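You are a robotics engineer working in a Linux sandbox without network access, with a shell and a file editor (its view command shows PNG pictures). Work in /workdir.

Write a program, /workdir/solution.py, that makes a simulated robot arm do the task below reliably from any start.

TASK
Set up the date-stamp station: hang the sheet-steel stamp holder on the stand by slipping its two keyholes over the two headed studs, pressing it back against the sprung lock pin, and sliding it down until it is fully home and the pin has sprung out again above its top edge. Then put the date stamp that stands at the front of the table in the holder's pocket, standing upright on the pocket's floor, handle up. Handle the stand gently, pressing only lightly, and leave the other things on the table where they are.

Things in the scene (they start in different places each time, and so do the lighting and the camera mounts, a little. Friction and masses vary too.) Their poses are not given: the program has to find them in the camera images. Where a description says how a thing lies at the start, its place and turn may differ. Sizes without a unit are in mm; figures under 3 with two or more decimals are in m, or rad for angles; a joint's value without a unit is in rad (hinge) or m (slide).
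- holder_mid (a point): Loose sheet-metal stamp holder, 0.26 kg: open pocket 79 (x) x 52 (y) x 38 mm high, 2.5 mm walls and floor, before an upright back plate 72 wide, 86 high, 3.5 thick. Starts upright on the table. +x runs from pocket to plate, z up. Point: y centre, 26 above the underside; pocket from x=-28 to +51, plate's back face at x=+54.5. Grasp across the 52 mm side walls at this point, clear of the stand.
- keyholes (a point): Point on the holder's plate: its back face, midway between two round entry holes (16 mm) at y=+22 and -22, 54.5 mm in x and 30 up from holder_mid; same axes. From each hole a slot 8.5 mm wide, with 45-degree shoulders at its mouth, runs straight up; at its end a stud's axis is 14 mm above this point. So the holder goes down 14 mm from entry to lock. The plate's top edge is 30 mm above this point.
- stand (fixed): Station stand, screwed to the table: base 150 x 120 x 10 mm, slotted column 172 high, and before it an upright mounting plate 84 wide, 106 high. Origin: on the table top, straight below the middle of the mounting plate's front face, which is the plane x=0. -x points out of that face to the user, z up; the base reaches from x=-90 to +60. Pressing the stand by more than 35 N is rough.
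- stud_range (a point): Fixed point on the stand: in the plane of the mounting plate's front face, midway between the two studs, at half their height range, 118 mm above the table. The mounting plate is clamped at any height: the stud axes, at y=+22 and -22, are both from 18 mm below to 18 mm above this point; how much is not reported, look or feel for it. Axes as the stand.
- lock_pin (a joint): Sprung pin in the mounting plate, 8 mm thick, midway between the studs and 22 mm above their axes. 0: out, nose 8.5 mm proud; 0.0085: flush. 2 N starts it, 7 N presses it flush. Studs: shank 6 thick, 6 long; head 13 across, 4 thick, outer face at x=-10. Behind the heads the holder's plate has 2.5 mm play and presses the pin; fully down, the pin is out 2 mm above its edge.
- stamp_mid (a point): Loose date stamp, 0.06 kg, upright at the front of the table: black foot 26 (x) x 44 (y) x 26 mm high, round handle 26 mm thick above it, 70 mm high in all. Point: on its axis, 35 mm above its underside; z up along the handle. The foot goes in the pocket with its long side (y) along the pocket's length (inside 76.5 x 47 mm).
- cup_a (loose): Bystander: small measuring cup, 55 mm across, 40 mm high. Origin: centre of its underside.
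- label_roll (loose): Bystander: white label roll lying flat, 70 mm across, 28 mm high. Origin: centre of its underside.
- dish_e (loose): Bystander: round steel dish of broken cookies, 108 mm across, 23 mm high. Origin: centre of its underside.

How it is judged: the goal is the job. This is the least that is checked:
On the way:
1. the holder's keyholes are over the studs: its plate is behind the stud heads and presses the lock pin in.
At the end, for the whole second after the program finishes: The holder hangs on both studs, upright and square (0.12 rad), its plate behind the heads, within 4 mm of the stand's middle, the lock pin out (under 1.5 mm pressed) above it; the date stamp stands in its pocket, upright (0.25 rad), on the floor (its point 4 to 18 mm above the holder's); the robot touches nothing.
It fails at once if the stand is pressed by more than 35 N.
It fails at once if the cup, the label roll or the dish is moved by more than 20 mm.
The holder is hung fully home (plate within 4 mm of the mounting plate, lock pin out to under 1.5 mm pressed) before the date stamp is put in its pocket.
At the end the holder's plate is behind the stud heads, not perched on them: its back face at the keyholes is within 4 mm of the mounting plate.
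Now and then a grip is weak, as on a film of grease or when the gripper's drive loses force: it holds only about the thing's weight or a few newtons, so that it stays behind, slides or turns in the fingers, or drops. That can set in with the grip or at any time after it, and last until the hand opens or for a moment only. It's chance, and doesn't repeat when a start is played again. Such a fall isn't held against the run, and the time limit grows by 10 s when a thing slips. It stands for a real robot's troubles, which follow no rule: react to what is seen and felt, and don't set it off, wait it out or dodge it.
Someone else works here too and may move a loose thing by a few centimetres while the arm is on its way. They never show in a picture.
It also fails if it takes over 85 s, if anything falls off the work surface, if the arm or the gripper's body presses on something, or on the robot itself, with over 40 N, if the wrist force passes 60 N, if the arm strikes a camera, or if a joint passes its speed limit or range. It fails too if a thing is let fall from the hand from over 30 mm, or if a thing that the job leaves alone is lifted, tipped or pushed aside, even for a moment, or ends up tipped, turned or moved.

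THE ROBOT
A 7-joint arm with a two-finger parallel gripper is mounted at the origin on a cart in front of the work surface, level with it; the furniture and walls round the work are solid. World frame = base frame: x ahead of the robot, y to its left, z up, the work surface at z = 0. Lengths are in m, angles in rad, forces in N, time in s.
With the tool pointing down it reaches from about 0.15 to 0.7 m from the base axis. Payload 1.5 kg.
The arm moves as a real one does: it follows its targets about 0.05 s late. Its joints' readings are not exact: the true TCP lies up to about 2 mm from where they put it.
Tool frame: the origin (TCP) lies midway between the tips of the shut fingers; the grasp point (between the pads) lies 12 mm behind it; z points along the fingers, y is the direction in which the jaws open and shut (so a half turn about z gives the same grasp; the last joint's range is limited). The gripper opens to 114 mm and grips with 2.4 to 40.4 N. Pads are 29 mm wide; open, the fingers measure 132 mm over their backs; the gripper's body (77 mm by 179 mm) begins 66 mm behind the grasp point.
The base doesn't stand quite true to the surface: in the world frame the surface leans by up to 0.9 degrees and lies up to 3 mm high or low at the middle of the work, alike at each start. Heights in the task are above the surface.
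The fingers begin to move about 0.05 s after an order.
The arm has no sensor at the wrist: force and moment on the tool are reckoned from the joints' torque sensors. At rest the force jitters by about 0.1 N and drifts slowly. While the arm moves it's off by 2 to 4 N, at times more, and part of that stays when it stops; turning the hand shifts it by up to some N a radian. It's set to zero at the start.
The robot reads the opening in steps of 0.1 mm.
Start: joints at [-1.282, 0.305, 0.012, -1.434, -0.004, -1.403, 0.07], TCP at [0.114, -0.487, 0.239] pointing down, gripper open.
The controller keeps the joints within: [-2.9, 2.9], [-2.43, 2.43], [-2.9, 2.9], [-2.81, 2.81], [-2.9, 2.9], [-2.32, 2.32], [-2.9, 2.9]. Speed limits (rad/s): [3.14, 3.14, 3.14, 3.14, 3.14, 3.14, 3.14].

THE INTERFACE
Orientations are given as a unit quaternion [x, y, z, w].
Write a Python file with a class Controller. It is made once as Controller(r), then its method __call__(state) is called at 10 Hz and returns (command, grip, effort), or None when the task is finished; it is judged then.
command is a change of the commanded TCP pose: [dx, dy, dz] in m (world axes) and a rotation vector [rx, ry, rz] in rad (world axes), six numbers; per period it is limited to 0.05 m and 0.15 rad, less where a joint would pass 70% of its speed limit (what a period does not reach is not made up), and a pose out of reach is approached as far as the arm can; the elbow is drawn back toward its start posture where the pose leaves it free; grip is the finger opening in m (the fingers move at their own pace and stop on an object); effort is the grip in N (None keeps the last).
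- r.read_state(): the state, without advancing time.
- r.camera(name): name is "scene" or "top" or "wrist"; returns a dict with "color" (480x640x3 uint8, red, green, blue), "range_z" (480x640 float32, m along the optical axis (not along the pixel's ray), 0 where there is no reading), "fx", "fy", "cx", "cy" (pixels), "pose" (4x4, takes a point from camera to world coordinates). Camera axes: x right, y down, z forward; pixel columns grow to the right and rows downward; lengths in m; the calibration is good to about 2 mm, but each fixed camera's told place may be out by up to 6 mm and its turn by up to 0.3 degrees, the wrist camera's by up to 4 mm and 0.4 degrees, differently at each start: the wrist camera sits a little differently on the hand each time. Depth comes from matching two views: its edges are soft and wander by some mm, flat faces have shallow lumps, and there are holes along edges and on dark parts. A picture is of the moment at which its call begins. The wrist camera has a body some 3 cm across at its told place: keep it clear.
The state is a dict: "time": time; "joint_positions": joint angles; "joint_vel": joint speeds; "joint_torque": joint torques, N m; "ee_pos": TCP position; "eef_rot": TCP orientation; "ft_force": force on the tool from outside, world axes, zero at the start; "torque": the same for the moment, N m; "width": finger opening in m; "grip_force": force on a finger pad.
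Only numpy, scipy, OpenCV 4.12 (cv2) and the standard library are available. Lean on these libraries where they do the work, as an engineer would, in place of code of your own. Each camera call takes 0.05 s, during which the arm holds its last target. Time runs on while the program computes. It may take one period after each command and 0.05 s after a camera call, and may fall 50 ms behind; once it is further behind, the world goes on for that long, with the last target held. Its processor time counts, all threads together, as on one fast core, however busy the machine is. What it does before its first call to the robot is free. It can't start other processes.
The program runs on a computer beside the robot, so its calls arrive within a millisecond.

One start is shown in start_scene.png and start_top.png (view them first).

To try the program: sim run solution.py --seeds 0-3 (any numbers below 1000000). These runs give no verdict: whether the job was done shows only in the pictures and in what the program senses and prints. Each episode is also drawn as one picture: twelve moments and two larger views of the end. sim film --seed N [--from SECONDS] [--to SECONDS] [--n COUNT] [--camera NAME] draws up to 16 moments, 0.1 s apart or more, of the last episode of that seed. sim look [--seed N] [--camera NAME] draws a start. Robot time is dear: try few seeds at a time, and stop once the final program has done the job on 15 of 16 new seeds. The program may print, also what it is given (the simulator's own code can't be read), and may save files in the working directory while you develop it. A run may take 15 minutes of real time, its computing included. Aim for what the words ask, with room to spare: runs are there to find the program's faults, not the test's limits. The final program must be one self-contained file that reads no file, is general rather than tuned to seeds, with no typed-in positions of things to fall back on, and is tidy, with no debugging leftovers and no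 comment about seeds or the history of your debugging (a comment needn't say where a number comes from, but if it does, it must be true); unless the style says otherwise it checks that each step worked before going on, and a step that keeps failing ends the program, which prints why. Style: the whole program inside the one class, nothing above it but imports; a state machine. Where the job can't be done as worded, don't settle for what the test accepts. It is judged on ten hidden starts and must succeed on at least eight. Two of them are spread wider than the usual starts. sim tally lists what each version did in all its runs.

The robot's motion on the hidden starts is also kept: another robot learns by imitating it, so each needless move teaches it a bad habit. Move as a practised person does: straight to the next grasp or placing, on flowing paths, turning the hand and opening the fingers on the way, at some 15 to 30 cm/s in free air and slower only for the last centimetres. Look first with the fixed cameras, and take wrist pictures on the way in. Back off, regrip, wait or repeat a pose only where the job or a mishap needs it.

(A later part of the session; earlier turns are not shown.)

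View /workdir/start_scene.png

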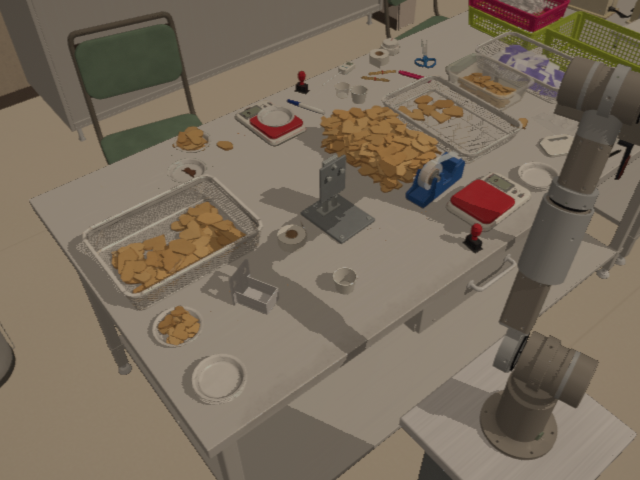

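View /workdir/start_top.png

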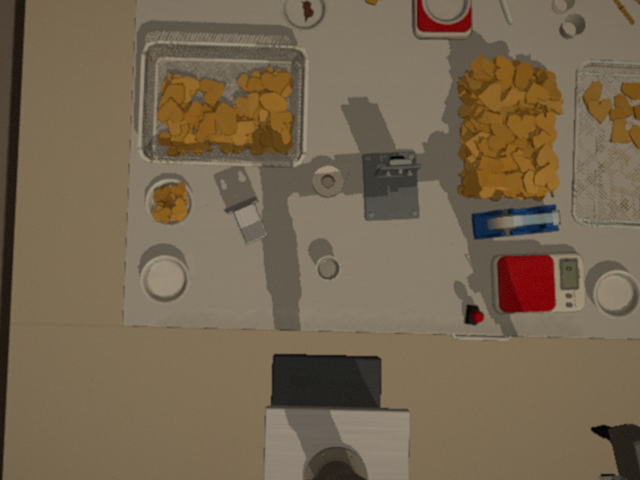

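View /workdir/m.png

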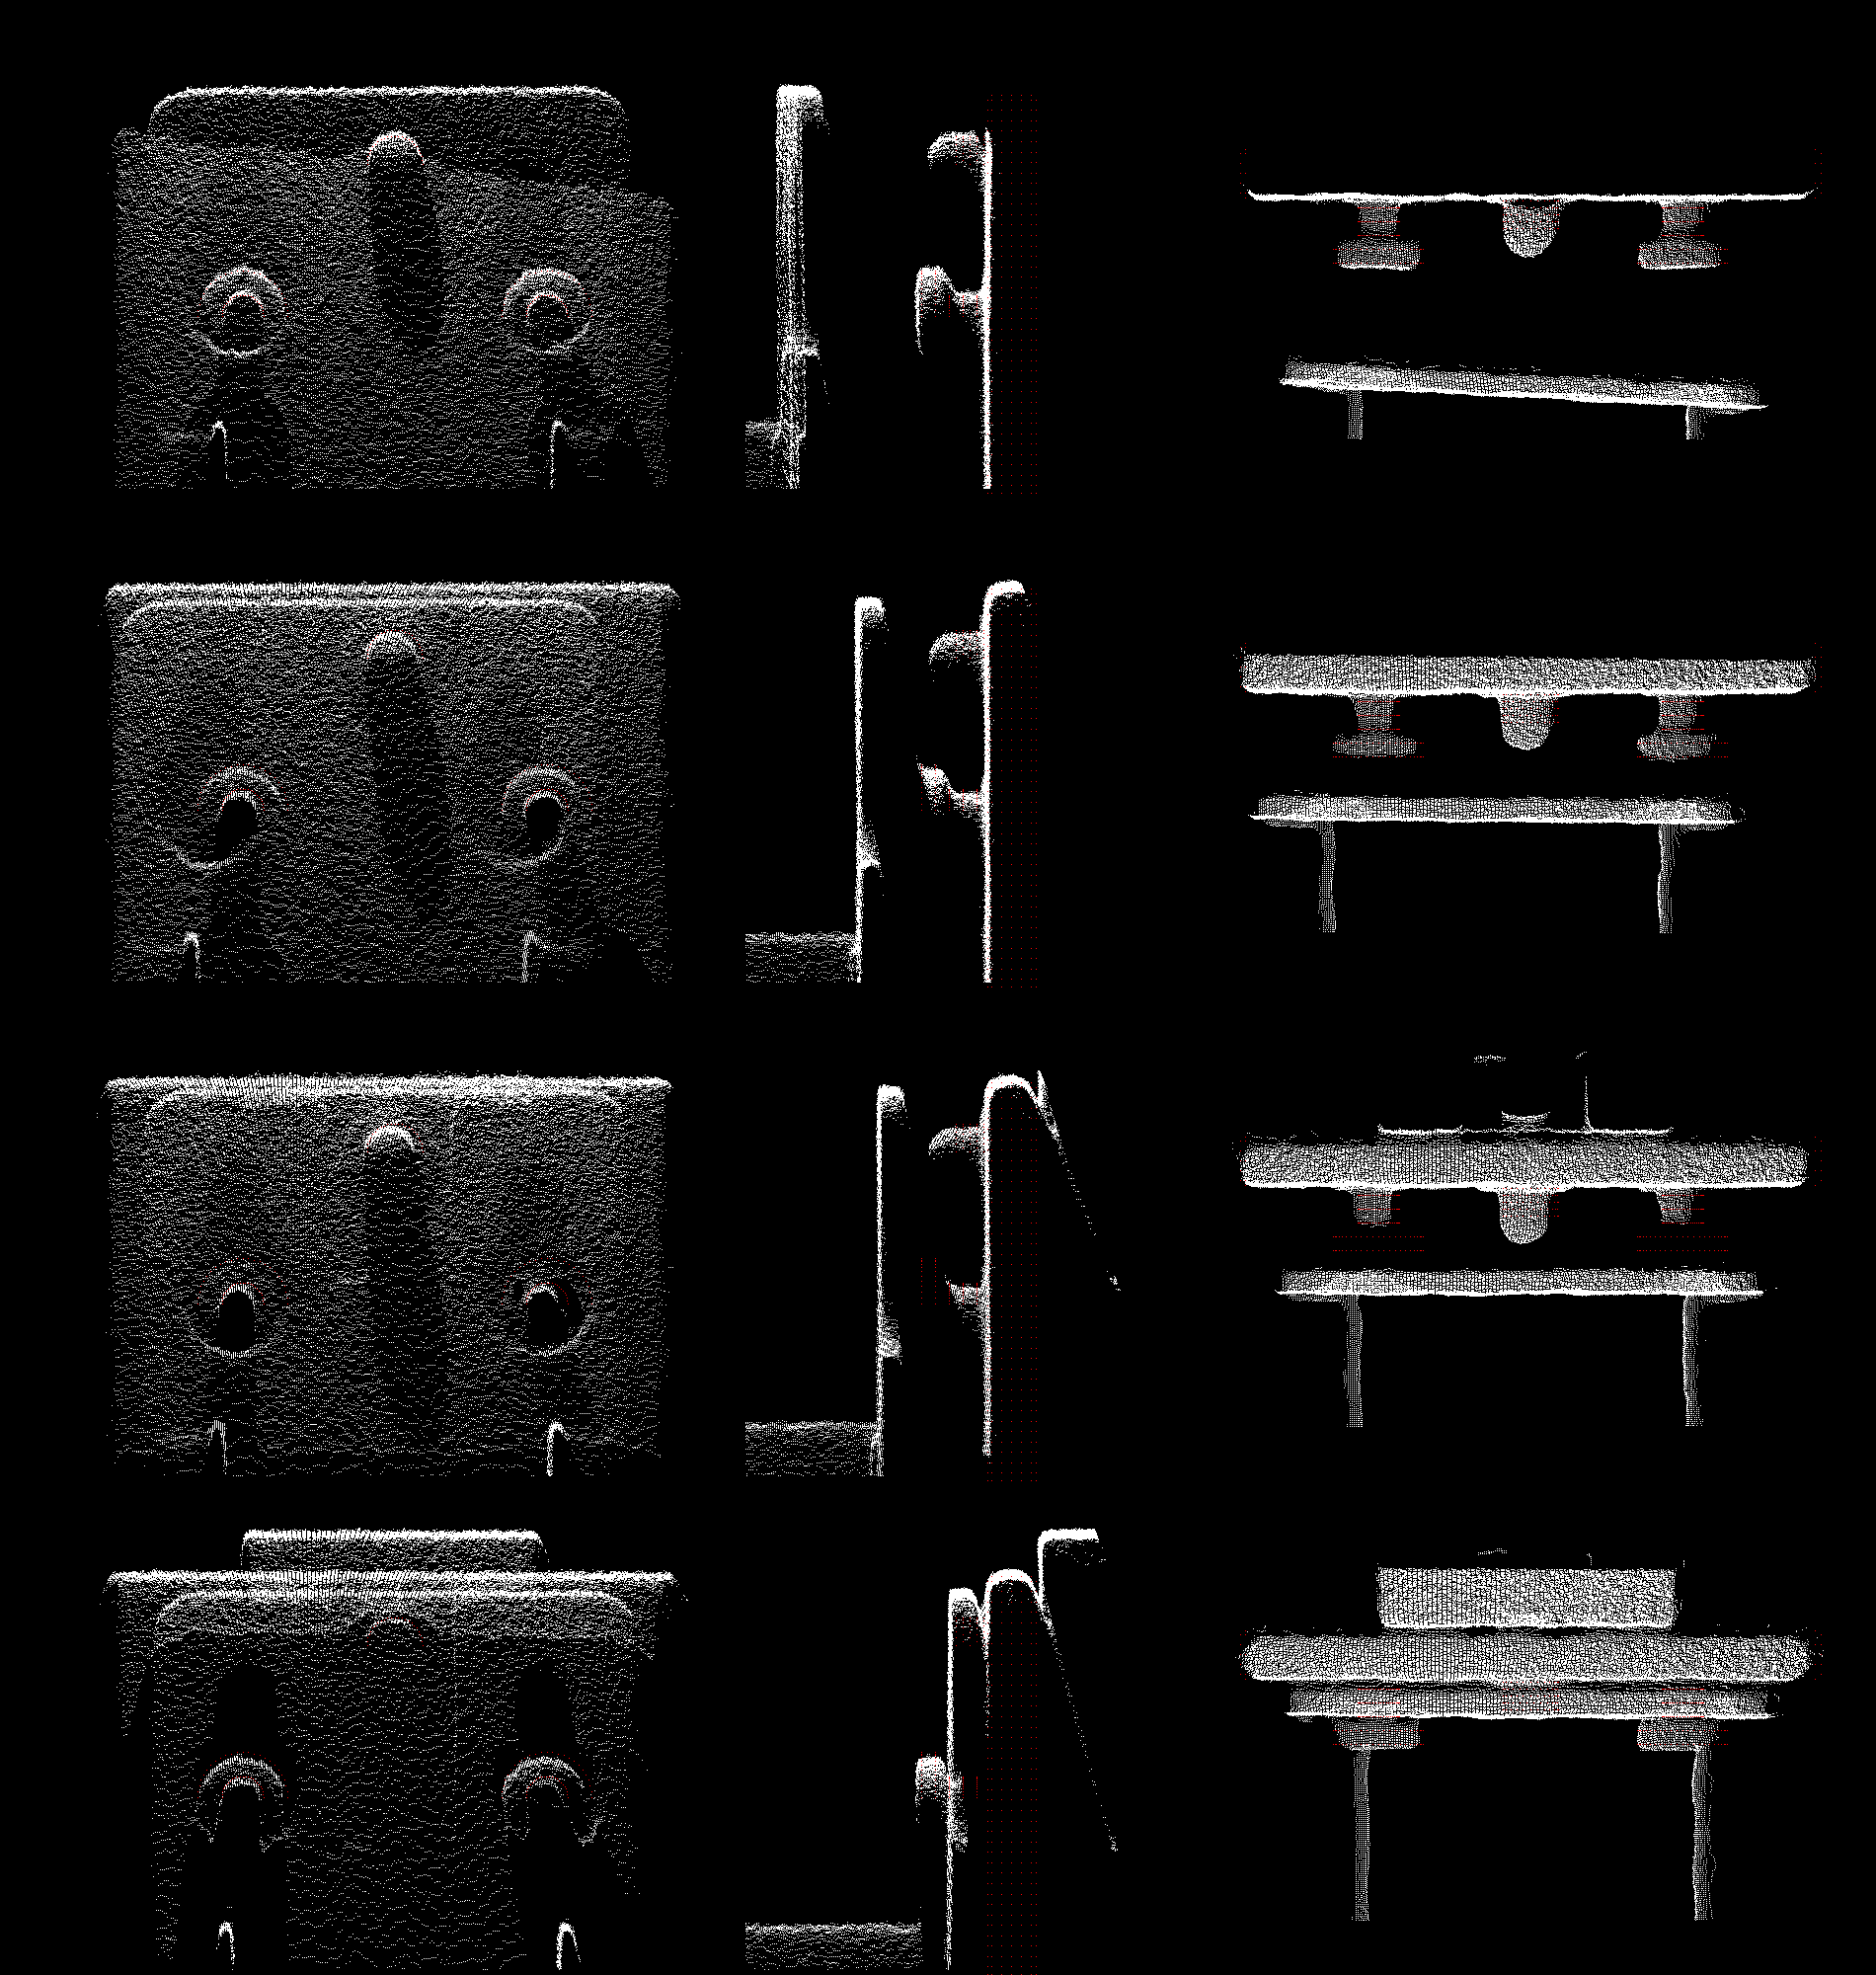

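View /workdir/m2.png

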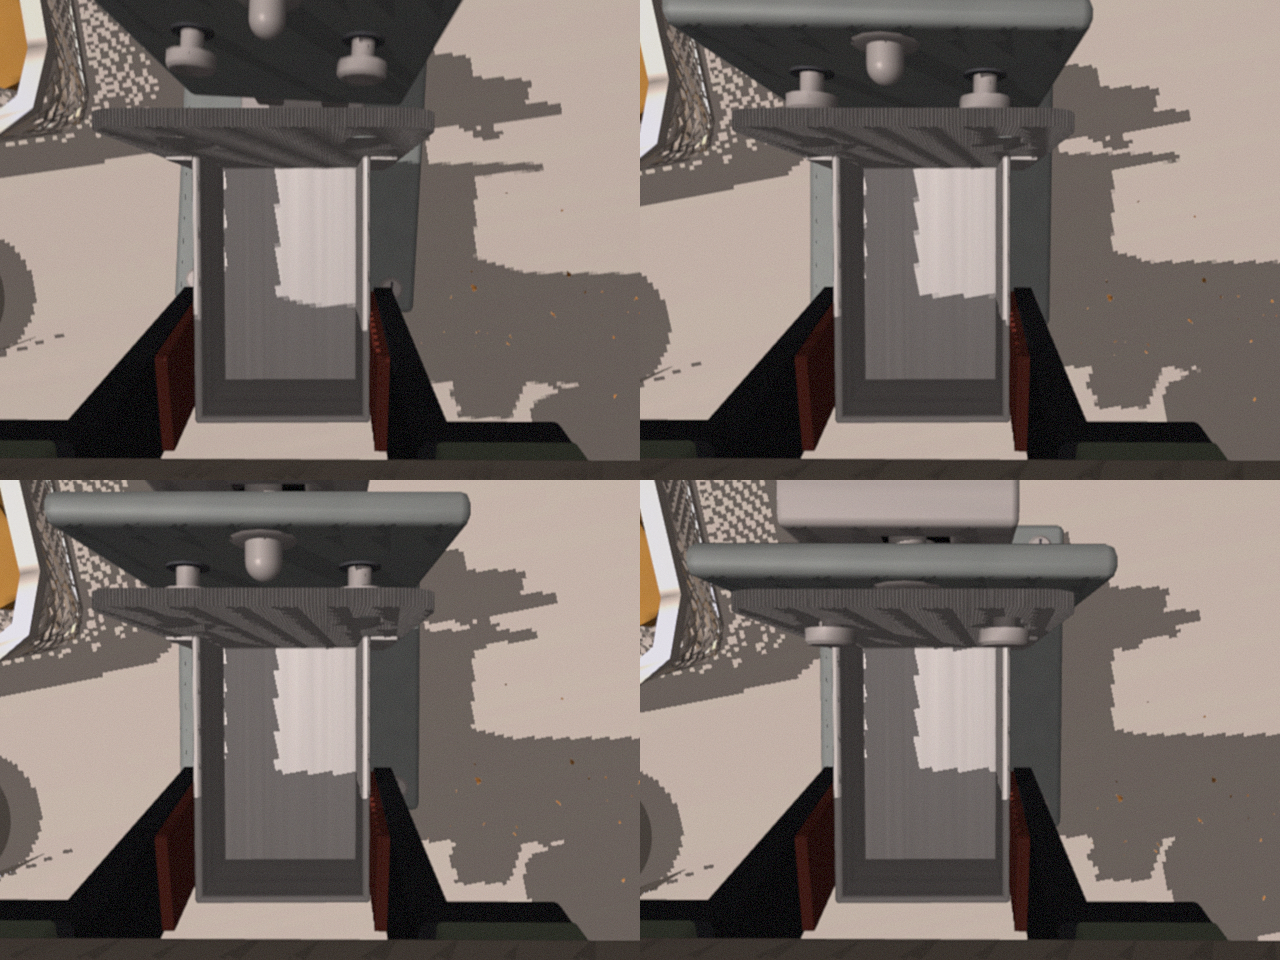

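```bash
cd /workdir; python3 - <<'E'
import re
s=open('solution.py').read()
a=s.index('    def grasp_holder(self):');b=s.index('    def contact(self):')
new='''    def grasp_holder(self):
        """Come down on the holder, following it with the wrist camera, and grip it."""
        self.opening, self.effort = 0.084, 40.0
        grip = self.grip_pose(self.TILT)
        if not (yield from self.come_down(lambda: self.holder @ grip, self.see_loose_holder, 0.07)):
            return self.fail("lost sight of the holder")
        if not (yield from self.close_on(self.HOLDER_WIDTH)):
            self.say("missed the holder")
            yield from self.open_and_rise(0.084, 0.08)
            return "grasp holder"
        self.held = np.linalg.inv(self.tool) @ self.holder
        self.see_held_holder(self.look())
        self.pick_place = self.holder
        return "carry holder"

    def carry_holder(self):
        """Lift the holder over what is in the way and bring it before the studs."""
        start = self.holder
        goal = self.entry(self.GAP_LOOK, 0.0 if self.studs_seen else 0.004)
        level = self.clear_height(start[:3, 3], goal[:3, 3]) + self.HOLDER_MID
        lift = max(level - self.height(start[:3, 3]), 0.02)
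        near = self.raised(goal @ self.shift(-0.03, 0, 0), max(level - self.height(goal[:3, 3]), 0))
        for pose, speed in ((self.raised(start, lift), 0.18), (near, self.FAST), (goal, 0.1)):
            yield from self.move(pose @ np.linalg.inv(self.held), speed)
            if not self.see_held_holder(self.look()):
                self.say("holder slipped")
                for _ in range(6):
                    yield from self.settle()
                    yield self.hold()
                    self.look()
                return self.fail("holder slipped")
        return "align"

    def align(self):
        """Bring the keyholes in line with the studs, just short of their heads."""
        was_steady = False
        for _ in range(30):
            gap, side, rise = self.keyhole_offset()
            if self.studs_seen and was_steady and gap < self.GAP_ALIGN + 0.004 and np.hypot(side, rise) < 0.0006:
                return "press"
            was_steady = np.hypot(side, rise) < 0.0015
            self.trim(0.15 if np.linalg.norm(self.velocity) < 0.03 else 0.0)
            goal = self.entry(self.GAP_ALIGN if self.studs_seen else 0.024) @ np.linalg.inv(self.held)
            yield self.glide(goal, 3)
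            if not self.see_station():
                return self.fail("lost sight")
        return self.fail("cannot align")

    def press(self):
        """Pass the keyholes over the heads and press the lock pin in."""
        self.rest_force = self.force
        for _ in range(30):
            gap, side, rise = self.keyhole_offset()
            push = -self.contact()[0]
            if gap < self.GAP_SLIDE + 0.0005:
                return "slide"
            if push > 14:
                yield from self.move(self.entry(0.02) @ np.linalg.inv(self.held), self.SLOW)
                return "align"
            yield self.nudge(np.clip(0.55 * (gap - self.GAP_SLIDE), 0.0008, 0.004), -0.2 * side, -0.2 * rise)
            if not self.see_station():
                return self.fail("lost sight")
        return self.fail("cannot press")

    def slide(self):
        """Slide the holder down the slots until it is home."""
        for _ in range(30):
            gap, side, rise = self.keyhole_offset()
            if self.contact()[2] > 9 or rise < -0.0155:
                return "let go of holder"
            yield self.nudge(0.4 * (gap - self.GAP_SLIDE), -0.15 * side, -0.0035 if rise > -0.008 else -0.001)
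            if not self.see_station():
                return self.fail("lost sight")
        return "let go of holder"

    def let_go_of_holder(self):
        yield from self.open_and_rise(0.072, 0.06)
        self.see_station(held=False)
        yield from self.move(self.raised(self.plan[-1] @ self.shift(-0.025, 0, 0), 0.015), self.FAST)
        return "grasp stamp"

    def grasp_stamp(self):
        """Come down on the stamp, following it with the wrist camera, and grip its knob."""
        self.opening, self.effort = 0.06, 30.0
        grip = self.shift(0, 0, self.KNOB_HEIGHT) @ self.grip_pose(self.TILT)
        self.stamp = self.facing(self.stamp, self.stand[:3, 0])
        if not (yield from self.come_down(lambda: self.stamp @ grip, self.see_loose_stamp, 0.046)):
            return self.fail("lost sight of the stamp")
        if not (yield from self.close_on(self.KNOB_WIDTH)):
            self.say("missed the stamp")
            yield from self.open_and_rise(0.06, 0.08)
            return "grasp stamp"
        self.held = np.linalg.inv(self.tool) @ self.stamp
        self.held[1, 3] = 0
        return "place stamp"

    def place_stamp(self):
        start = self.tool @ self.held

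        def seat(back, height):
            return self.holder @ self.shift(*self.POCKET_SEAT + (-back, 0, height)) @ np.linalg.inv(self.held)

        yield from self.move(self.raised(start, 0.07) @ np.linalg.inv(self.held), 0.2)
        self.look()
        yield from self.move(seat(0.035, 0.058), self.FAST)
        yield from self.move(seat(0, 0.055), self.MEDIUM)
        yield from self.move(seat(0, 0.025), self.MEDIUM)
        self.see_station(held=False)
        yield from self.move(seat(0, 0.0005), 0.08)
        yield from self.settle()
        self.see_station(held=False)
        return "withdraw"

    def withdraw(self):
        yield from self.open_and_rise(0.05, 0.075)
        yield from self.settle()
        self.see_station(held=False)
        self.say("done")
        return "done"

    # ------------------------------------------------------------------- motion

    def sense(self, state):
        self.time = state["time"]
        self.tool = self.pose(Rotation.from_quat(state["eef_rot"]).as_matrix(), state["ee_pos"])
        self.force = np.array(state["ft_force"])
        self.width, self.grip_force = state["width"], state["grip_force"]

    def command(self, pose):
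        """The command that makes pose the arm's target."""
        step, turn = self.difference(self.target, pose)
        step, turn = self.limit(step, 0.045), self.limit(turn, 0.145)
        self.velocity, self.spin = step / self.PERIOD, turn / self.PERIOD
        self.target = self.displaced(self.target, step, turn)
        return np.r_[step, turn], self.opening, self.effort

    def glide(self, pose, span=SMOOTHING):
        """Add pose to the plan and head for the mean of its last poses: corners come out round, and the arm does not sway."""
        self.plan = self.plan[1:] + [pose]
        poses = np.array(self.plan[-span:])
        return self.command(self.pose(Rotation.from_matrix(poses[:, :3, :3]).mean().as_matrix(), poses[:, :3, 3].mean(0)))

    def hold(self):
        return self.glide(self.plan[-1])

    def halt(self, pose):
        self.plan = [pose] * self.SMOOTHING

    def nudge(self, *step):
        """A small step in the stand's axes, without smoothing."""
        self.halt(self.displaced(self.target, self.stand[:3, :3] @ step, np.zeros(3)))
        return self.hold()

    def trim(self, gain):
        """Pull the reckoned target toward where the arm really is, so that later commands make up the difference."""
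        step, turn = self.difference(self.target, self.tool)
        self.target = self.displaced(self.target, gain * (step + self.LAG * self.velocity), gain * (turn + self.LAG * self.spin))

    def move(self, goal, speed):
        """Plan a straight line to goal. The arm is still under way on return; see settle."""
        start = self.plan[-1]
        step, turn = self.difference(start, goal)
        periods = max(np.linalg.norm(step) / speed, np.linalg.norm(turn) / self.TURN_RATE) / self.PERIOD
        count = max(1, int(periods + 0.7))
        for share in np.arange(1, count + 1) / count:
            yield self.glide(self.displaced(start, share * step, share * turn))

    def settle(self):
        while not np.allclose(self.plan[0], self.plan[-1]):
            yield self.hold()

    def come_down(self, grasp, see, opening):
        """Approach grasp() from above while see() keeps it up to date."""
        yield from self.move(self.raised(grasp(), 0.11), self.FAST)
        for _ in range(3):
            if not see():
                return False
            yield from self.move(self.raised(grasp(), 0.085), 0.18)
            for height in (0.045, 0.004):
                before = grasp()
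                yield from self.move(self.raised(before, height), self.MEDIUM)
                if not see():
                    return False
                if self.distance(before, grasp()) > 0.01:
                    break
            else:
                self.opening = opening
                yield from self.move(grasp(), self.MEDIUM)
                yield from (self.hold() for _ in range(2))
                return True
            self.halt(self.target)
            yield from self.move(self.raised(before, 0.1), self.MEDIUM)
        return False

    def close_on(self, width):
        self.opening = 0.0
        for _ in range(12):
            yield self.hold()
            if self.grip_force > 1 and self.width < width + 0.003 or self.width < width - 0.004:
                break
        return abs(self.width - width) < 0.004

    def open_and_rise(self, opening, height):
        self.opening = opening
        self.halt(self.tool)
        for _ in range(8):
            yield self.hold()
            if self.width > opening - 0.016:
                break
        yield from self.move(self.plan[-1] @ self.shift(0, 0, -height), 0.18)

'''
s=s[:a]+new+s[b:]
s=s.replace("ACCEL, TURN_RATE, TURN_ACCEL = 0.7, 1.1, 4.0","TURN_RATE = 1.1\n    SMOOTHING = 5").replace("LAG, TRIM = 0.05, 0.12","LAG = 0.05")
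s=s.replace("PLATE_TOP = 0.032","PLATE_TOP = 0.033").replace("0.038, 0.015, 0.010","0.032, 0.014, 0.010")
s=s.replace("        self.target = self.tool.copy()\n        return \"grasp","        self.target = self.tool\n        self.halt(self.tool)\n        return \"grasp")
s=s.replace('''    def see_held_holder(''','''    def see_loose_stamp(self):
        seen = self.spot_stamp(self.look(), self.stamp[:3, 3], 0.12)
        if seen is not None:
            self.stamp = self.facing(seen, self.stamp[:3, 0])
        return seen is not None

    def see_held_holder(''')
s=s.replace('''    def shift(self, x''','''    def displaced(self, pose, step, turn):
        return self.pose(Rotation.from_rotvec(turn).as_matrix() @ pose[:3, :3], pose[:3, 3] + step)

    def shift(self, x''')
s=s.replace("        return self.see_stand(view) and seen","        self.see_stand(view)\n        return seen")
s=s.replace("(0, 0, -0.005)) < (0.03, 0.065, 0.06)","(0, 0, -0.02)) < (0.03, 0.065, 0.078)")
s=s.replace('''        pose = pose @ self.shift(0, (low + high) / 2, 0)
''','''        self.stand = pose = pose @ self.shift(0, (low + high) / 2, np.percentile(z[face], 0.3) + 0.070)
''').replace("((0, -42, -60)","((0, -42, -73)")
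s=s.replace("        if heads.sum() < 10:\n            return None\n","        if heads.sum() < 10:\n            return None\n        self.say(f'bottom {np.percentile(z[heads], 70) - 0.006:.4f}')\n")
open('solution.py','w').write(s)
E
./dev.sh 2-5 1
```

```text
seed 2: ran (17.92 s, 0.17 s of it while the program computed)
  peaks (forces smoothed over 0.04 s; joint_speed as a share of its limit): {'wrist_N': 10.54, 'joint_speed': 0.58}; upsets: ['stamp_holder was moved 19 mm at 2.1 s']
  printed:
    [  0.0 s] stand 0.85 [ 0.667 -0.003] -0.16
    [  0.0 s] holder 0.83 [ 0.488 -0.098] -0.21
     0.00 -> grasp holder
     3.82 -> carry holder
     5.17 -> align
    [  5.3 s] bottom -0.0007
     5.32 align  #9 1 k [30.8 -5.  -0.8] rot [ 0.1 -0.   2.8] F [0. 0. 0.] S [668.1  -2.5 130.5] G [  0.9  -0.1  -9.9   0.4 -12.3  -0.4]
     5.47 align  #10 1 k [18.1 -4.4 -1.5] rot [-0.2 -0.3  2.1] F [0. 0. 0.] S [668.2  -2.5 130.7] G [  1.   -0.2  -9.9   0.3 -12.3  -0.3]
     5.62 align  #11 1 k [14.5 -1.8 -0.7] rot [-0.2 -0.4  1.3] F [0. 0. 0.] S [668.1  -2.4 130.7] G [  1.   -0.1  -9.9   0.3 -12.3  -0.4]
     5.77 align  #12 1 k [14.6 -0.5  0.7] rot [-0.3 -0.2  0.6] F [0. 0. 0.] S [668.1  -2.4 130.7] G [  1.   -0.2  -9.9   0.4 -12.2  -0.3]
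     5.92 align  #13 1 k [15.4  1.8  1.7] rot [-0.3 -0.2  0.4] F [0. 0. 0.] S [668.1  -2.4 130.7] G [  1.   -0.2  -9.9   0.4 -12.2  -0.4]
     6.07 align  #14 1 k [14.8 -0.2  1.8] rot [-0.3 -0.1  0.1] F [0. 0. 0.] S [668.1  -2.5 130.7] G [  1.   -0.1  -9.9   0.2 -12.2  -0.4]
     6.22 align  #15 1 k [14.4 -1.9  1.4] rot [-0.2 -0.  -0.1] F [0. 0. 0.] S [668.1  -2.4 130.8] G [  1.   -0.1  -9.9   0.3 -12.3  -0.4]
     6.37 align  #16 1 k [14.3 -2.7  1. ] rot [-0.2  0.  -0.2] F [0. 0. 0.] S [668.1  -2.4 130.8] G [  1.   -0.1  -9.9   0.3 -12.3  -0.4]
     6.52 align  #17 1 k [14.1 -2.4  0.9] rot [-0.1  0.  -0.2] F [0. 0. 0.] S [668.1  -2.4 130.8] G [  1.   -0.2  -9.9   0.4 -12.3  -0.4]
     6.67 align  #18 1 k [14.1 -1.5  0.8] rot [-0.1 -0.1 -0.1] F [0. 0. 0.] S [668.1  -2.3 130.7] G [  1.   -0.2  -9.9   0.4 -12.2  -0.4]
     6.82 align  #19 1 k [14.2  0.   0.7] rot [-0.1 -0.   0. ] F [0. 0. 0.] S [668.1  -2.4 130.8] G [  1.   -0.1  -9.9   0.3 -12.3  -0.4]
     6.97 align  #20 1 k [14.4  0.8  0.6] rot [-0.2 -0.1  0.1] F [0. 0. 0.] S [668.1  -2.4 130.7] G [  1.   -0.1  -9.9   0.3 -12.2  -0.4]
     7.12 align  #21 1 k [14.4  1.1  0.5] rot [-0.  -0.2  0. ] F [0. 0. 0.] S [668.1  -2.3 130.8] G [  1.   -0.2  -9.9   0.3 -12.2  -0.3]
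     7.27 align  #22 1 k [14.2  1.1  0.5] rot [-0. -0.  0.] F [0. 0. 0.] S [668.1  -2.3 130.8] G [  1.   -0.2  -9.9   0.3 -12.3  -0.3]
     7.42 align  #23 1 k [13.9  0.1  0.5] rot [-0.1 -0.1  0. ] F [0. 0. 0.] S [668.1  -2.4 130.8] G [  1.   -0.1  -9.9   0.3 -12.3  -0.4]
     7.42 -> press
     7.57 press  #24 1 k [12.2 -0.   0.2] rot [-0.1 -0.  -0. ] F [-2.1 -0.7 -0.3] S [668.1  -2.4 130.8] G [  1.   -0.2  -9.9   0.2 -12.3  -0.4]
     7.72 press  #25 1 k [ 8.4 -0.2  0.1] rot [-0.1 -0.1 -0.1] F [-0.3 -1.3 -0.9] S [668.1  -2.3 130.8] G [  1.   -0.1  -9.9   0.3 -12.1  -0.4]
     7.87 press  #26 1 k [ 6.2  0.2 -0.9] rot [-0.  -0.  -0.3] F [-3.4 -2.   0. ] S [668.1  -2.3 130.8] G [  0.9  -0.2  -9.9   0.3 -12.   -0.4]
     8.02 press  #27 1 k [ 3.1  0.2 -1. ] rot [-0.1 -0.1 -0.1] F [-4.2 -2.1  0.6] S [668.1  -2.3 130.8] G [  0.9  -0.1  -9.9   0.3 -11.8  -0.4]
     8.17 press  #28 1 k [ 1.4  0.1 -1. ] rot [-0.1 -0.1 -0.2] F [-6.3 -0.8  0.7] S [668.   -2.3 130.8] G [  0.9  -0.2  -9.9   0.3 -11.8  -0.3]
     8.17 -> slide
     8.32 slide  #29 1 k [ 1.  -0.1 -1.9] rot [-0.3 -0.2  0.3] F [-6.4 -1.2  0.5] S [668.4  -2.3 130.9] G [  0.9  -0.2  -9.9   0.2 -11.7  -0.4]
     8.47 slide  #30 1 k [-0.  -0.6 -4.1] rot [-0.2 -0.3 -0.1] F [-7.5 -1.4  1.5] S [668.1  -2.3 130.8] G [  1.   -0.2  -9.9   0.2 -11.6  -0.3]
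     8.62 slide  #31 1 k [-0.  -0.5 -7.3] rot [-0.2 -0.3  0. ] F [-8.2 -3.   0.1] S [668.   -2.3 130.9] G [  0.9  -0.1  -9.9   0.2 -11.6  -0.4]
     8.77 slide  #32 1 k [ -0.1  -0.6 -10.6] rot [-0.2 -0.3 -0. ] F [-7.7 -2.1  0.9] S [668.   -2.2 130.8] G [  0.9  -0.1  -9.9   0.2 -11.7  -0.3]
     8.92 slide  #33 1 k [ -0.1  -0.6 -12.8] rot [-0.1 -0.3 -0. ] F [-5.3 -1.4  1.9] S [668.1  -2.1 130.9] G [  0.9  -0.2  -9.9   0.2 -11.7  -0.3]
     9.07 slide  #34 1 k [ -0.1  -0.5 -13.5] rot [-0.1 -0.2  0. ] F [-5.9 -0.4  1.2] S [668.   -2.1 130.8] G [  0.9  -0.2  -9.9   0.3 -11.8  -0.4]
     9.22 slide  #35 1 k [ -0.1  -0.5 -14.1] rot [-0.1 -0.3 -0.1] F [-6.  -1.8  2.7] S [668.1  -2.2 130.8] G [  0.9  -0.2  -9.9   0.2 -11.9  -0.3]
     9.37 slide  #36 1 k [ -0.1  -0.6 -14.1] rot [-0.  -0.3 -0. ] F [-6.6 -1.4  5.1] S [668.1  -2.1 130.9] G [  0.9  -0.1  -9.9   0.3 -11.9  -0.3]
     9.52 slide  #37 1 k [  0.   -0.5 -14.2] rot [-0.1 -0.4 -0. ] F [-7.5 -2.4  6.8] S [668.   -2.2 130.8] G [  0.9  -0.1 -10.    0.3 -11.9  -0.3]
     9.67 slide  #38 1 k [  0.2  -0.6 -14.2] rot [-0.1 -0.5 -0.1] F [-8.4 -2.2  9.4] S [668.1  -2.1 130.8] G [  0.9  -0.2 -10.    0.3 -11.9  -0.3]
     9.67 -> let go of holder
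    10.32 let go #39 1 k [  2.1  -0.5 -14. ] rot [-0.1 -2.4 -0. ] F [ 0.5 -1.4  1.4] S [668.   -2.1 130.8] G [  0.9  -0.2 -10.    0.3 -11.9  -0.3]
    10.47 -> grasp stamp
    12.92 -> place stamp
    14.77 place  #44 1 k [  2.   -0.7 -14.1] rot [ 0.  -2.3  0.1] F [-1.1 -0.7  2. ] S [667.9  -2.2 130.5] G [-12.4   0.   44.1  -0.  -12.   -0.1]
    15.52 place  #45 1 k [  2.1  -0.2 -14. ] rot [-0.  -2.4  0.3] F [-0.9 -0.   3.1] S [668.   -2.3 130.6] G [-12.4   0.   44.1  -0.  -12.   -0.1]
    15.52 -> withdraw
    16.57 withdr #46 1 k [  2.1  -0.8 -14.1] rot [ 0.  -2.3 -0.2] F [-0.9  0.1  2.9] S [667.8  -2.2 130.4] G [-12.4   0.   44.1  -0.  -12.   -0.1]
    [ 16.6 s] done
    16.57 -> done
    /workdir/d/r_16738_1445
seed 3: ran (6.74 s, 0.29 s of it while the program computed)
  peaks (forces smoothed over 0.04 s; joint_speed as a share of its limit): {'wrist_N': 3.9, 'joint_speed': 0.41}; upsets: ['stamp_holder was moved 25 mm at 1.3 s']
  printed:
    [  0.0 s] stand 0.87 [ 0.67 -0.02] 0.00
    [  0.0 s] holder 0.88 [ 0.415 -0.18 ] -0.10
     0.00 -> grasp holder
    [  1.9 s] holder 0.84 [ 0.403 -0.145] -0.10
     3.55 -> carry holder
    [  4.0 s] holder slipped
    [  5.3 s] stopped: holder slipped
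     5.30 -> failed
    /workdir/d/r_16694_1449
seed 4: ran (19.02 s, 0.32 s of it while the program computed)
  peaks (forces smoothed over 0.04 s; joint_speed as a share of its limit): {'wrist_N': 12.07, 'joint_speed': 0.33}
  printed:
    [  0.0 s] stand 0.89 [ 0.693 -0.12 ] -0.21
    [  0.0 s] holder 0.86 [ 0.48  -0.085] -0.10
     0.00 -> grasp holder
     3.87 -> carry holder
     5.22 -> align
     5.37 align  #9 1 k [47.8 -3.8  3.7] rot [-0.4 -0.1 -0.3] F [0. 0. 0.] S [ 709.1 -120.9  113.4] G [  1.2  -0.1  -9.9   0.1 -12.1   0. ]
    [  5.5 s] bottom -0.0010
     5.52 align  #10 1 k [33.4 -5.2  2.9] rot [-0.2  0.1 -0.7] F [0. 0. 0.] S [ 709.2 -120.3  113.1] G [  1.1  -0.1  -9.9   0.1 -12.1   0.1]
     5.67 align  #11 1 k [25.9 -3.1  1.8] rot [-0.2 -0.2 -0.2] F [0. 0. 0.] S [ 709.3 -120.3  113.2] G [  1.2  -0.1  -9.9   0.1 -12.1   0.1]
     5.82 align  #12 1 k [20.9 -1.7  1.6] rot [-0.3 -0.2 -0.1] F [0. 0. 0.] S [ 709.4 -120.4  113. ] G [  1.2  -0.1  -9.9   0.2 -12.1   0.1]
     5.97 align  #13 1 k [16.9 -1.1  2. ] rot [-0.3 -0.2 -0. ] F [0. 0. 0.] S [ 709.3 -120.3  113.3] G [  1.2  -0.1  -9.9   0.1 -12.1   0.1]
     6.12 align  #14 1 k [15.2 -1.3  1.8] rot [-0.2 -0.3 -0.1] F [0. 0. 0.] S [ 709.3 -120.4  113.3] G [  1.2  -0.1  -9.9   0.2 -12.1   0.1]
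     6.27 align  #15 1 k [14.9 -1.5  1.8] rot [-0.3 -0.2 -0.1] F [0. 0. 0.] S [ 709.3 -120.4  113.3] G [  1.2  -0.1  -9.9   0.2 -12.1   0. ]
     6.42 align  #16 1 k [14.7 -1.3  1.5] rot [-0.2 -0.1 -0.1] F [0. 0. 0.] S [ 709.3 -120.4  113.3] G [  1.2  -0.1  -9.9   0.2 -12.1   0.1]
     6.57 align  #17 1 k [14.6 -0.9  1.4] rot [-0.2 -0.1 -0.1] F [0. 0. 0.] S [ 709.3 -120.4  113.3] G [  1.2  -0.1  -9.9   0.1 -12.1   0.1]
     6.72 align  #18 1 k [14.5 -0.6  1.2] rot [-0.1 -0.1 -0.1] F [0. 0. 0.] S [ 709.3 -120.4  113.3] G [  1.2  -0.   -9.9   0.1 -12.1   0.1]
     6.87 align  #19 1 k [14.5 -0.6  1. ] rot [-0.2 -0.1 -0. ] F [0. 0. 0.] S [ 709.3 -120.4  113.3] G [  1.2  -0.1  -9.9   0.1 -12.1   0. ]
     7.02 align  #20 1 k [14.4 -0.4  0.9] rot [-0.1 -0.  -0. ] F [0. 0. 0.] S [ 709.3 -120.5  113.3] G [  1.2  -0.1  -9.9   0.2 -12.1   0. ]
     7.17 align  #21 1 k [14.3 -0.5  0.8] rot [-0.  0. -0.] F [0. 0. 0.] S [ 709.3 -120.4  113.3] G [  1.1  -0.1  -9.9   0.2 -12.1   0.1]
     7.32 align  #22 1 k [14.3 -0.5  0.6] rot [-0. -0. -0.] F [0. 0. 0.] S [ 709.3 -120.3  113.3] G [  1.2  -0.1  -9.9   0.2 -12.1   0.1]
     7.47 align  #23 1 k [14.4 -0.4  0.4] rot [-0.   0.1 -0. ] F [0. 0. 0.] S [ 709.3 -120.4  113.3] G [  1.2  -0.1  -9.9   0.2 -12.1   0. ]
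     7.62 align  #24 1 k [14.2 -0.2  0.4] rot [-0.1 -0.  -0.1] F [0. 0. 0.] S [ 709.3 -120.4  113.3] G [  1.2  -0.1  -9.9   0.1 -12.1   0.1]
     7.62 -> press
     7.77 press  #25 1 k [11.8 -0.   0.5] rot [-0.1 -0.1 -0.1] F [ 0.8  0.6 -0.5] S [ 709.4 -120.3  113.3] G [  1.2  -0.1  -9.9   0.1 -12.1   0.1]
     7.92 press  #26 1 k [ 8.3 -0.   0.2] rot [-0.1 -0.1 -0. ] F [-2.6  1.2  1.8] S [ 709.3 -120.4  113.4] G [  1.1  -0.1  -9.9   0.1 -12.    0. ]
     8.07 press  #27 1 k [ 5.9  0.1 -0.9] rot [-0.1  0.1 -0.1] F [-4.5  0.6  0.9] S [ 709.2 -120.4  113.4] G [  1.1  -0.1  -9.9   0.1 -11.9   0. ]
     8.22 press  #28 1 k [ 2.9  0.  -0.9] rot [-0.1  0.  -0.3] F [-6.5  1.5  0.7] S [ 709.3 -120.4  113.3] G [  1.1  -0.1  -9.9   0.1 -11.9   0. ]
     8.37 press  #29 1 k [ 1.5 -0.1 -1. ] rot [ 0.1  0.1 -0.5] F [-7.   0.8  1.5] S [ 709.3 -120.4  113.4] G [  1.1  -0.1  -9.9   0.2 -11.9   0.1]
     8.37 -> slide
     8.52 slide  #30 1 k [ 1.1 -0.1 -1.9] rot [ 0.   0.  -0.5] F [-6.4  0.4  1.8] S [ 709.4 -120.4  113.4] G [  1.1  -0.1  -9.9   0.2 -11.8   0.1]
     8.67 slide  #31 1 k [ 0.2  0.4 -4.1] rot [-0.1 -0.1 -0.2] F [-7.8 -1.1  1.9] S [ 709.4 -120.5  113.4] G [  1.1  -0.1  -9.9   0.2 -11.7   0. ]
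     8.82 slide  #32 1 k [-0.   0.7 -7. ] rot [-0.1 -0.1 -0. ] F [-8.6 -2.1  0.9] S [ 709.3 -120.4  113.4] G [  1.1  -0.1  -9.9   0.1 -11.8   0. ]
     8.97 slide  #33 1 k [ -0.1   1.  -10.4] rot [-0.  -0.2 -0. ] F [-8.  -0.9  2.3] S [ 709.3 -120.4  113.4] G [  1.1  -0.1  -9.9   0.2 -11.7   0. ]
     9.12 slide  #34 1 k [ -0.1   1.4 -12.5] rot [-0.  -0.2 -0.1] F [-7.  -0.1  2.9] S [ 709.3 -120.5  113.4] G [  1.1  -0.1  -9.9   0.2 -11.8   0. ]
     9.27 slide  #35 1 k [ -0.1   1.4 -13.1] rot [ 0.  -0.2 -0. ] F [-6.6 -0.7  2.5] S [ 709.3 -120.5  113.4] G [  1.1  -0.1  -9.9   0.2 -11.9   0. ]
     9.42 slide  #36 1 k [ -0.1   1.3 -14. ] rot [-0.  -0.2 -0.1] F [-7.  -0.2  4.1] S [ 709.3 -120.4  113.4] G [  1.1  -0.1  -9.9   0.1 -11.9   0.1]
     9.57 slide  #37 1 k [ -0.    1.2 -14. ] rot [-0.  -0.3 -0.1] F [-6.9 -1.   6.8] S [ 709.3 -120.4  113.4] G [  1.1  -0.1  -9.9   0.2 -11.9   0.1]
     9.72 slide  #38 1 k [  0.1   1.3 -14.1] rot [-0.  -0.4 -0.1] F [-7.9 -0.7  8.8] S [ 709.4 -120.4  113.4] G [  1.1  -0.1  -9.9   0.1 -11.9   0.1]
     9.87 slide  #39 1 k [  0.2   1.2 -14.1] rot [-0.  -0.5 -0. ] F [-8.8 -0.5 11.4] S [ 709.4 -120.4  113.4] G [  1.1  -0.1 -10.    0.2 -11.8   0. ]
     9.87 -> let go of holder
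    10.52 let go #40 1 k [  2.    1.2 -13.9] rot [ 0.1 -2.3  0.1] F [-1.9  1.   2.5] S [ 709.2 -120.4  113.3] G [  1.1  -0.1 -10.    0.2 -11.8   0. ]
    10.67 -> grasp stamp
    13.52 -> place stamp
    15.87 place  #45 1 k [  2.    1.7 -14. ] rot [-0.  -2.1  0.4] F [-1.1 -1.3  3. ] S [ 709.1 -120.4  113.3] G [-12.1   0.   44.2   0.1 -12.1   0. ]
    16.62 place  #46 1 k [  2.1   1.2 -14. ] rot [-0.1 -2.2 -0.2] F [-0.4  0.6  2.5] S [ 709.3 -120.4  113.4] G [-12.1   0.   44.2   0.1 -12.1   0. ]
    16.62 -> withdraw
    17.67 withdr #47 1 k [  2.    1.5 -13.9] rot [-0.  -2.3 -0.2] F [0.5 0.3 2.5] S [ 708.9 -120.4  113.3] G [-12.1   0.   44.2   0.1 -12.1   0. ]
    [ 17.7 s] done
    17.67 -> done
    /workdir/d/r_16734_1447
seed 5: ran (13.98 s, 0.28 s of it while the program computed)
  peaks (forces smoothed over 0.04 s; joint_speed as a share of its limit): {'wrist_N': 12.83, 'joint_speed': 0.42}
  printed:
    [  0.0 s] stand 0.89 [ 0.665 -0.085] -0.10
    [  0.0 s] holder 0.88 [0.415 0.262] -0.21
     0.00 -> grasp holder
     4.73 -> carry holder
     7.08 -> align
    [  7.2 s] bottom -0.0017
     7.23 align  #9 1 k [34.3 -3.3 -5.3] rot [-0.2 -0.3  0.4] F [0. 0. 0.] S [675.2 -81.8 129.2] G [  1.1  -0.1  -9.7   0.3 -12.2  -0.3]
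     7.38 align  #10 1 k [ 25.8  -1.4 -13. ] rot [-0.1  0.2  0.7] F [0. 0. 0.] S [675.3 -81.8 129.2] G [  1.1  -0.1  -9.7   0.3 -12.2  -0.3]
     7.53 align  #11 1 k [19.  -2.6 -7.1] rot [-0.2 -0.3  0.3] F [0. 0. 0.] S [675.4 -81.7 129.4] G [  1.   -0.   -9.7   0.3 -12.2  -0.3]
     7.68 align  #12 1 k [16.5 -3.5 -2. ] rot [-0.3 -0.1 -0.1] F [0. 0. 0.] S [675.4 -81.7 129.4] G [  1.    0.   -9.7   0.3 -12.2  -0.3]
     7.83 align  #13 1 k [15.3 -1.8  0.9] rot [-0.3 -0.2 -0.3] F [0. 0. 0.] S [675.3 -81.6 129.4] G [  1.   -0.1  -9.7   0.3 -12.2  -0.3]
     7.98 align  #14 1 k [15.3 -0.   1.5] rot [-0.3 -0.1 -0.1] F [0. 0. 0.] S [675.3 -81.7 129.4] G [  1.   -0.1  -9.7   0.2 -12.2  -0.3]
     8.13 align  #15 1 k [14.9  0.5  2.3] rot [-0.1 -0.2 -0. ] F [0. 0. 0.] S [675.3 -81.7 129.4] G [  1.   -0.1  -9.7   0.3 -12.2  -0.3]
     8.28 align  #16 1 k [14.7 -0.1  2.6] rot [-0.2 -0.3 -0.1] F [0. 0. 0.] S [675.3 -81.6 129.4] G [  1.   -0.1  -9.8   0.2 -12.3  -0.3]
     8.43 align  #17 1 k [14.6 -1.2  2.2] rot [-0.2 -0.2  0. ] F [0. 0. 0.] S [675.3 -81.6 129.4] G [  1.   -0.   -9.7   0.3 -12.2  -0.3]
     8.58 align  #18 1 k [14.6 -2.1  1.3] rot [-0.2 -0.1 -0.1] F [0. 0. 0.] S [675.3 -81.7 129.4] G [  1.   -0.   -9.7   0.3 -12.2  -0.4]
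     8.73 align  #19 1 k [14.5 -2.9  0.8] rot [-0.1 -0.1 -0.2] F [0. 0. 0.] S [675.3 -81.6 129.4] G [  1.   -0.   -9.7   0.3 -12.2  -0.3]
     8.88 align  #20 1 k [14.4 -1.6  0.6] rot [-0.1 -0.1 -0. ] F [0. 0. 0.] S [675.3 -81.6 129.4] G [  1.   -0.1  -9.7   0.2 -12.2  -0.3]
     9.03 align  #21 1 k [14.3  0.   0.4] rot [-0.1  0.   0.1] F [0. 0. 0.] S [675.3 -81.7 129.4] G [  1.   -0.   -9.7   0.3 -12.2  -0.4]
     9.18 align  #22 1 k [14.3  0.2  0.4] rot [-0.   0.1 -0. ] F [0. 0. 0.] S [675.3 -81.6 129.4] G [  1.   -0.1  -9.7   0.3 -12.2  -0.3]
     9.18 -> press
     9.33 press  #23 1 k [12.3  0.   0.3] rot [ 0.   0.1 -0. ] F [-0.1 -1.   0.5] S [675.3 -81.6 129.4] G [  1.   -0.   -9.7   0.3 -12.2  -0.3]
     9.48 press  #24 1 k [ 8.4 -0.2  0.1] rot [-0.1  0.1 -0.1] F [-1.3 -1.4 -0.8] S [675.3 -81.6 129.4] G [  1.   -0.1  -9.7   0.2 -12.1  -0.3]
     9.63 press  #25 1 k [ 6.  -0.2 -0.7] rot [-0.2  0.1  0.3] F [-3.3  0.5  0.9] S [675.3 -81.5 129.4] G [  1.   -0.1  -9.7   0.2 -11.9  -0.4]
     9.78 press  #26 1 k [ 3.1 -0.3 -0.7] rot [-0.2  0.   0.2] F [-4.9 -0.1  0.3] S [675.3 -81.5 129.4] G [  1.   -0.   -9.7   0.2 -11.8  -0.4]
     9.93 press  #27 1 k [ 1.5 -0.3 -0.7] rot [-0.2  0.1  0.1] F [-6.2 -1.  -0.2] S [675.3 -81.5 129.4] G [  1.   -0.   -9.7   0.1 -11.8  -0.4]
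     9.93 -> slide
    10.08 slide  #28 1 k [ 1.1 -0.3 -1.7] rot [-0.2 -0.   0.1] F [-7.  -1.   0.2] S [675.5 -81.6 129.4] G [  1.   -0.1  -9.7   0.2 -11.7  -0.4]
    10.23 slide  #29 1 k [-0.1 -0.4 -3.6] rot [-0.2 -0.2  0.1] F [-7.3 -0.3  1.2] S [675.4 -81.6 129.4] G [  1.1  -0.   -9.7   0.1 -11.6  -0.4]
    10.38 slide  #30 1 k [-0.2 -0.5 -6.8] rot [-0.1 -0.1  0. ] F [-7.2 -1.4 -0.4] S [675.3 -81.5 129.4] G [  1.   -0.   -9.7   0.2 -11.7  -0.3]
    10.53 slide  #31 1 k [ -0.3  -0.4 -10.2] rot [-0.2 -0.2  0. ] F [-7.3  0.4  1.1] S [675.3 -81.5 129.4] G [  1.   -0.1  -9.7   0.2 -11.7  -0.3]
    10.68 slide  #32 1 k [ -0.2  -0.2 -12.3] rot [-0.1 -0.2  0. ] F [-6.4 -1.2  1. ] S [675.3 -81.6 129.4] G [  1.   -0.1  -9.7   0.2 -11.8  -0.3]
    10.83 slide  #33 1 k [ -0.2  -0.2 -13. ] rot [-0.  -0.2  0. ] F [-5.4 -0.8  2.1] S [675.3 -81.6 129.4] G [  1.   -0.1  -9.7   0.3 -11.9  -0.3]
    10.98 slide  #34 1 k [ -0.2  -0.1 -13.8] rot [-0.2 -0.2  0.1] F [-5.5 -1.1  3.1] S [675.3 -81.6 129.4] G [  1.   -0.1  -9.7   0.2 -11.9  -0.3]
    11.13 slide  #35 1 k [ -0.2  -0.1 -13.9] rot [-0.1 -0.2  0. ] F [-6.3 -1.2  5.4] S [675.3 -81.6 129.4] G [  1.   -0.   -9.7   0.2 -12.   -0.3]
    11.28 slide  #36 1 k [ -0.   -0.1 -13.9] rot [-0.1 -0.4  0. ] F [-7.  -0.9  8. ] S [675.3 -81.6 129.4] G [  1.   -0.   -9.8   0.3 -11.9  -0.3]
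    11.43 slide  #37 1 k [  0.1  -0.1 -14. ] rot [-0.2 -0.5  0.1] F [-7.8 -0.3 10.4] S [675.4 -81.6 129.4] G [  1.   -0.   -9.8   0.2 -11.9  -0.4]
    11.43 -> let go of holder
    12.08 let go #38 1 k [  1.9  -0.  -13.8] rot [ 0.1 -2.3  0.1] F [0.1 0.  0.1] S [675.3 -81.6 129.4] G [  1.   -0.   -9.8   0.2 -11.9  -0.4]
    12.23 -> grasp stamp
    [ 12.6 s] stopped: lost sight of the stamp
    12.63 -> failed
    /workdir/d/r_16718_1446
seed 2 drawn, picture: /workdir/pics/film_12_2.png
seed 3 drawn, picture: /workdir/pics/film_12_3.png
seed 4 drawn, picture: /workdir/pics/film_12_4.png
seed 5 drawn, picture: /workdir/pics/film_12_5.png
4 run
```

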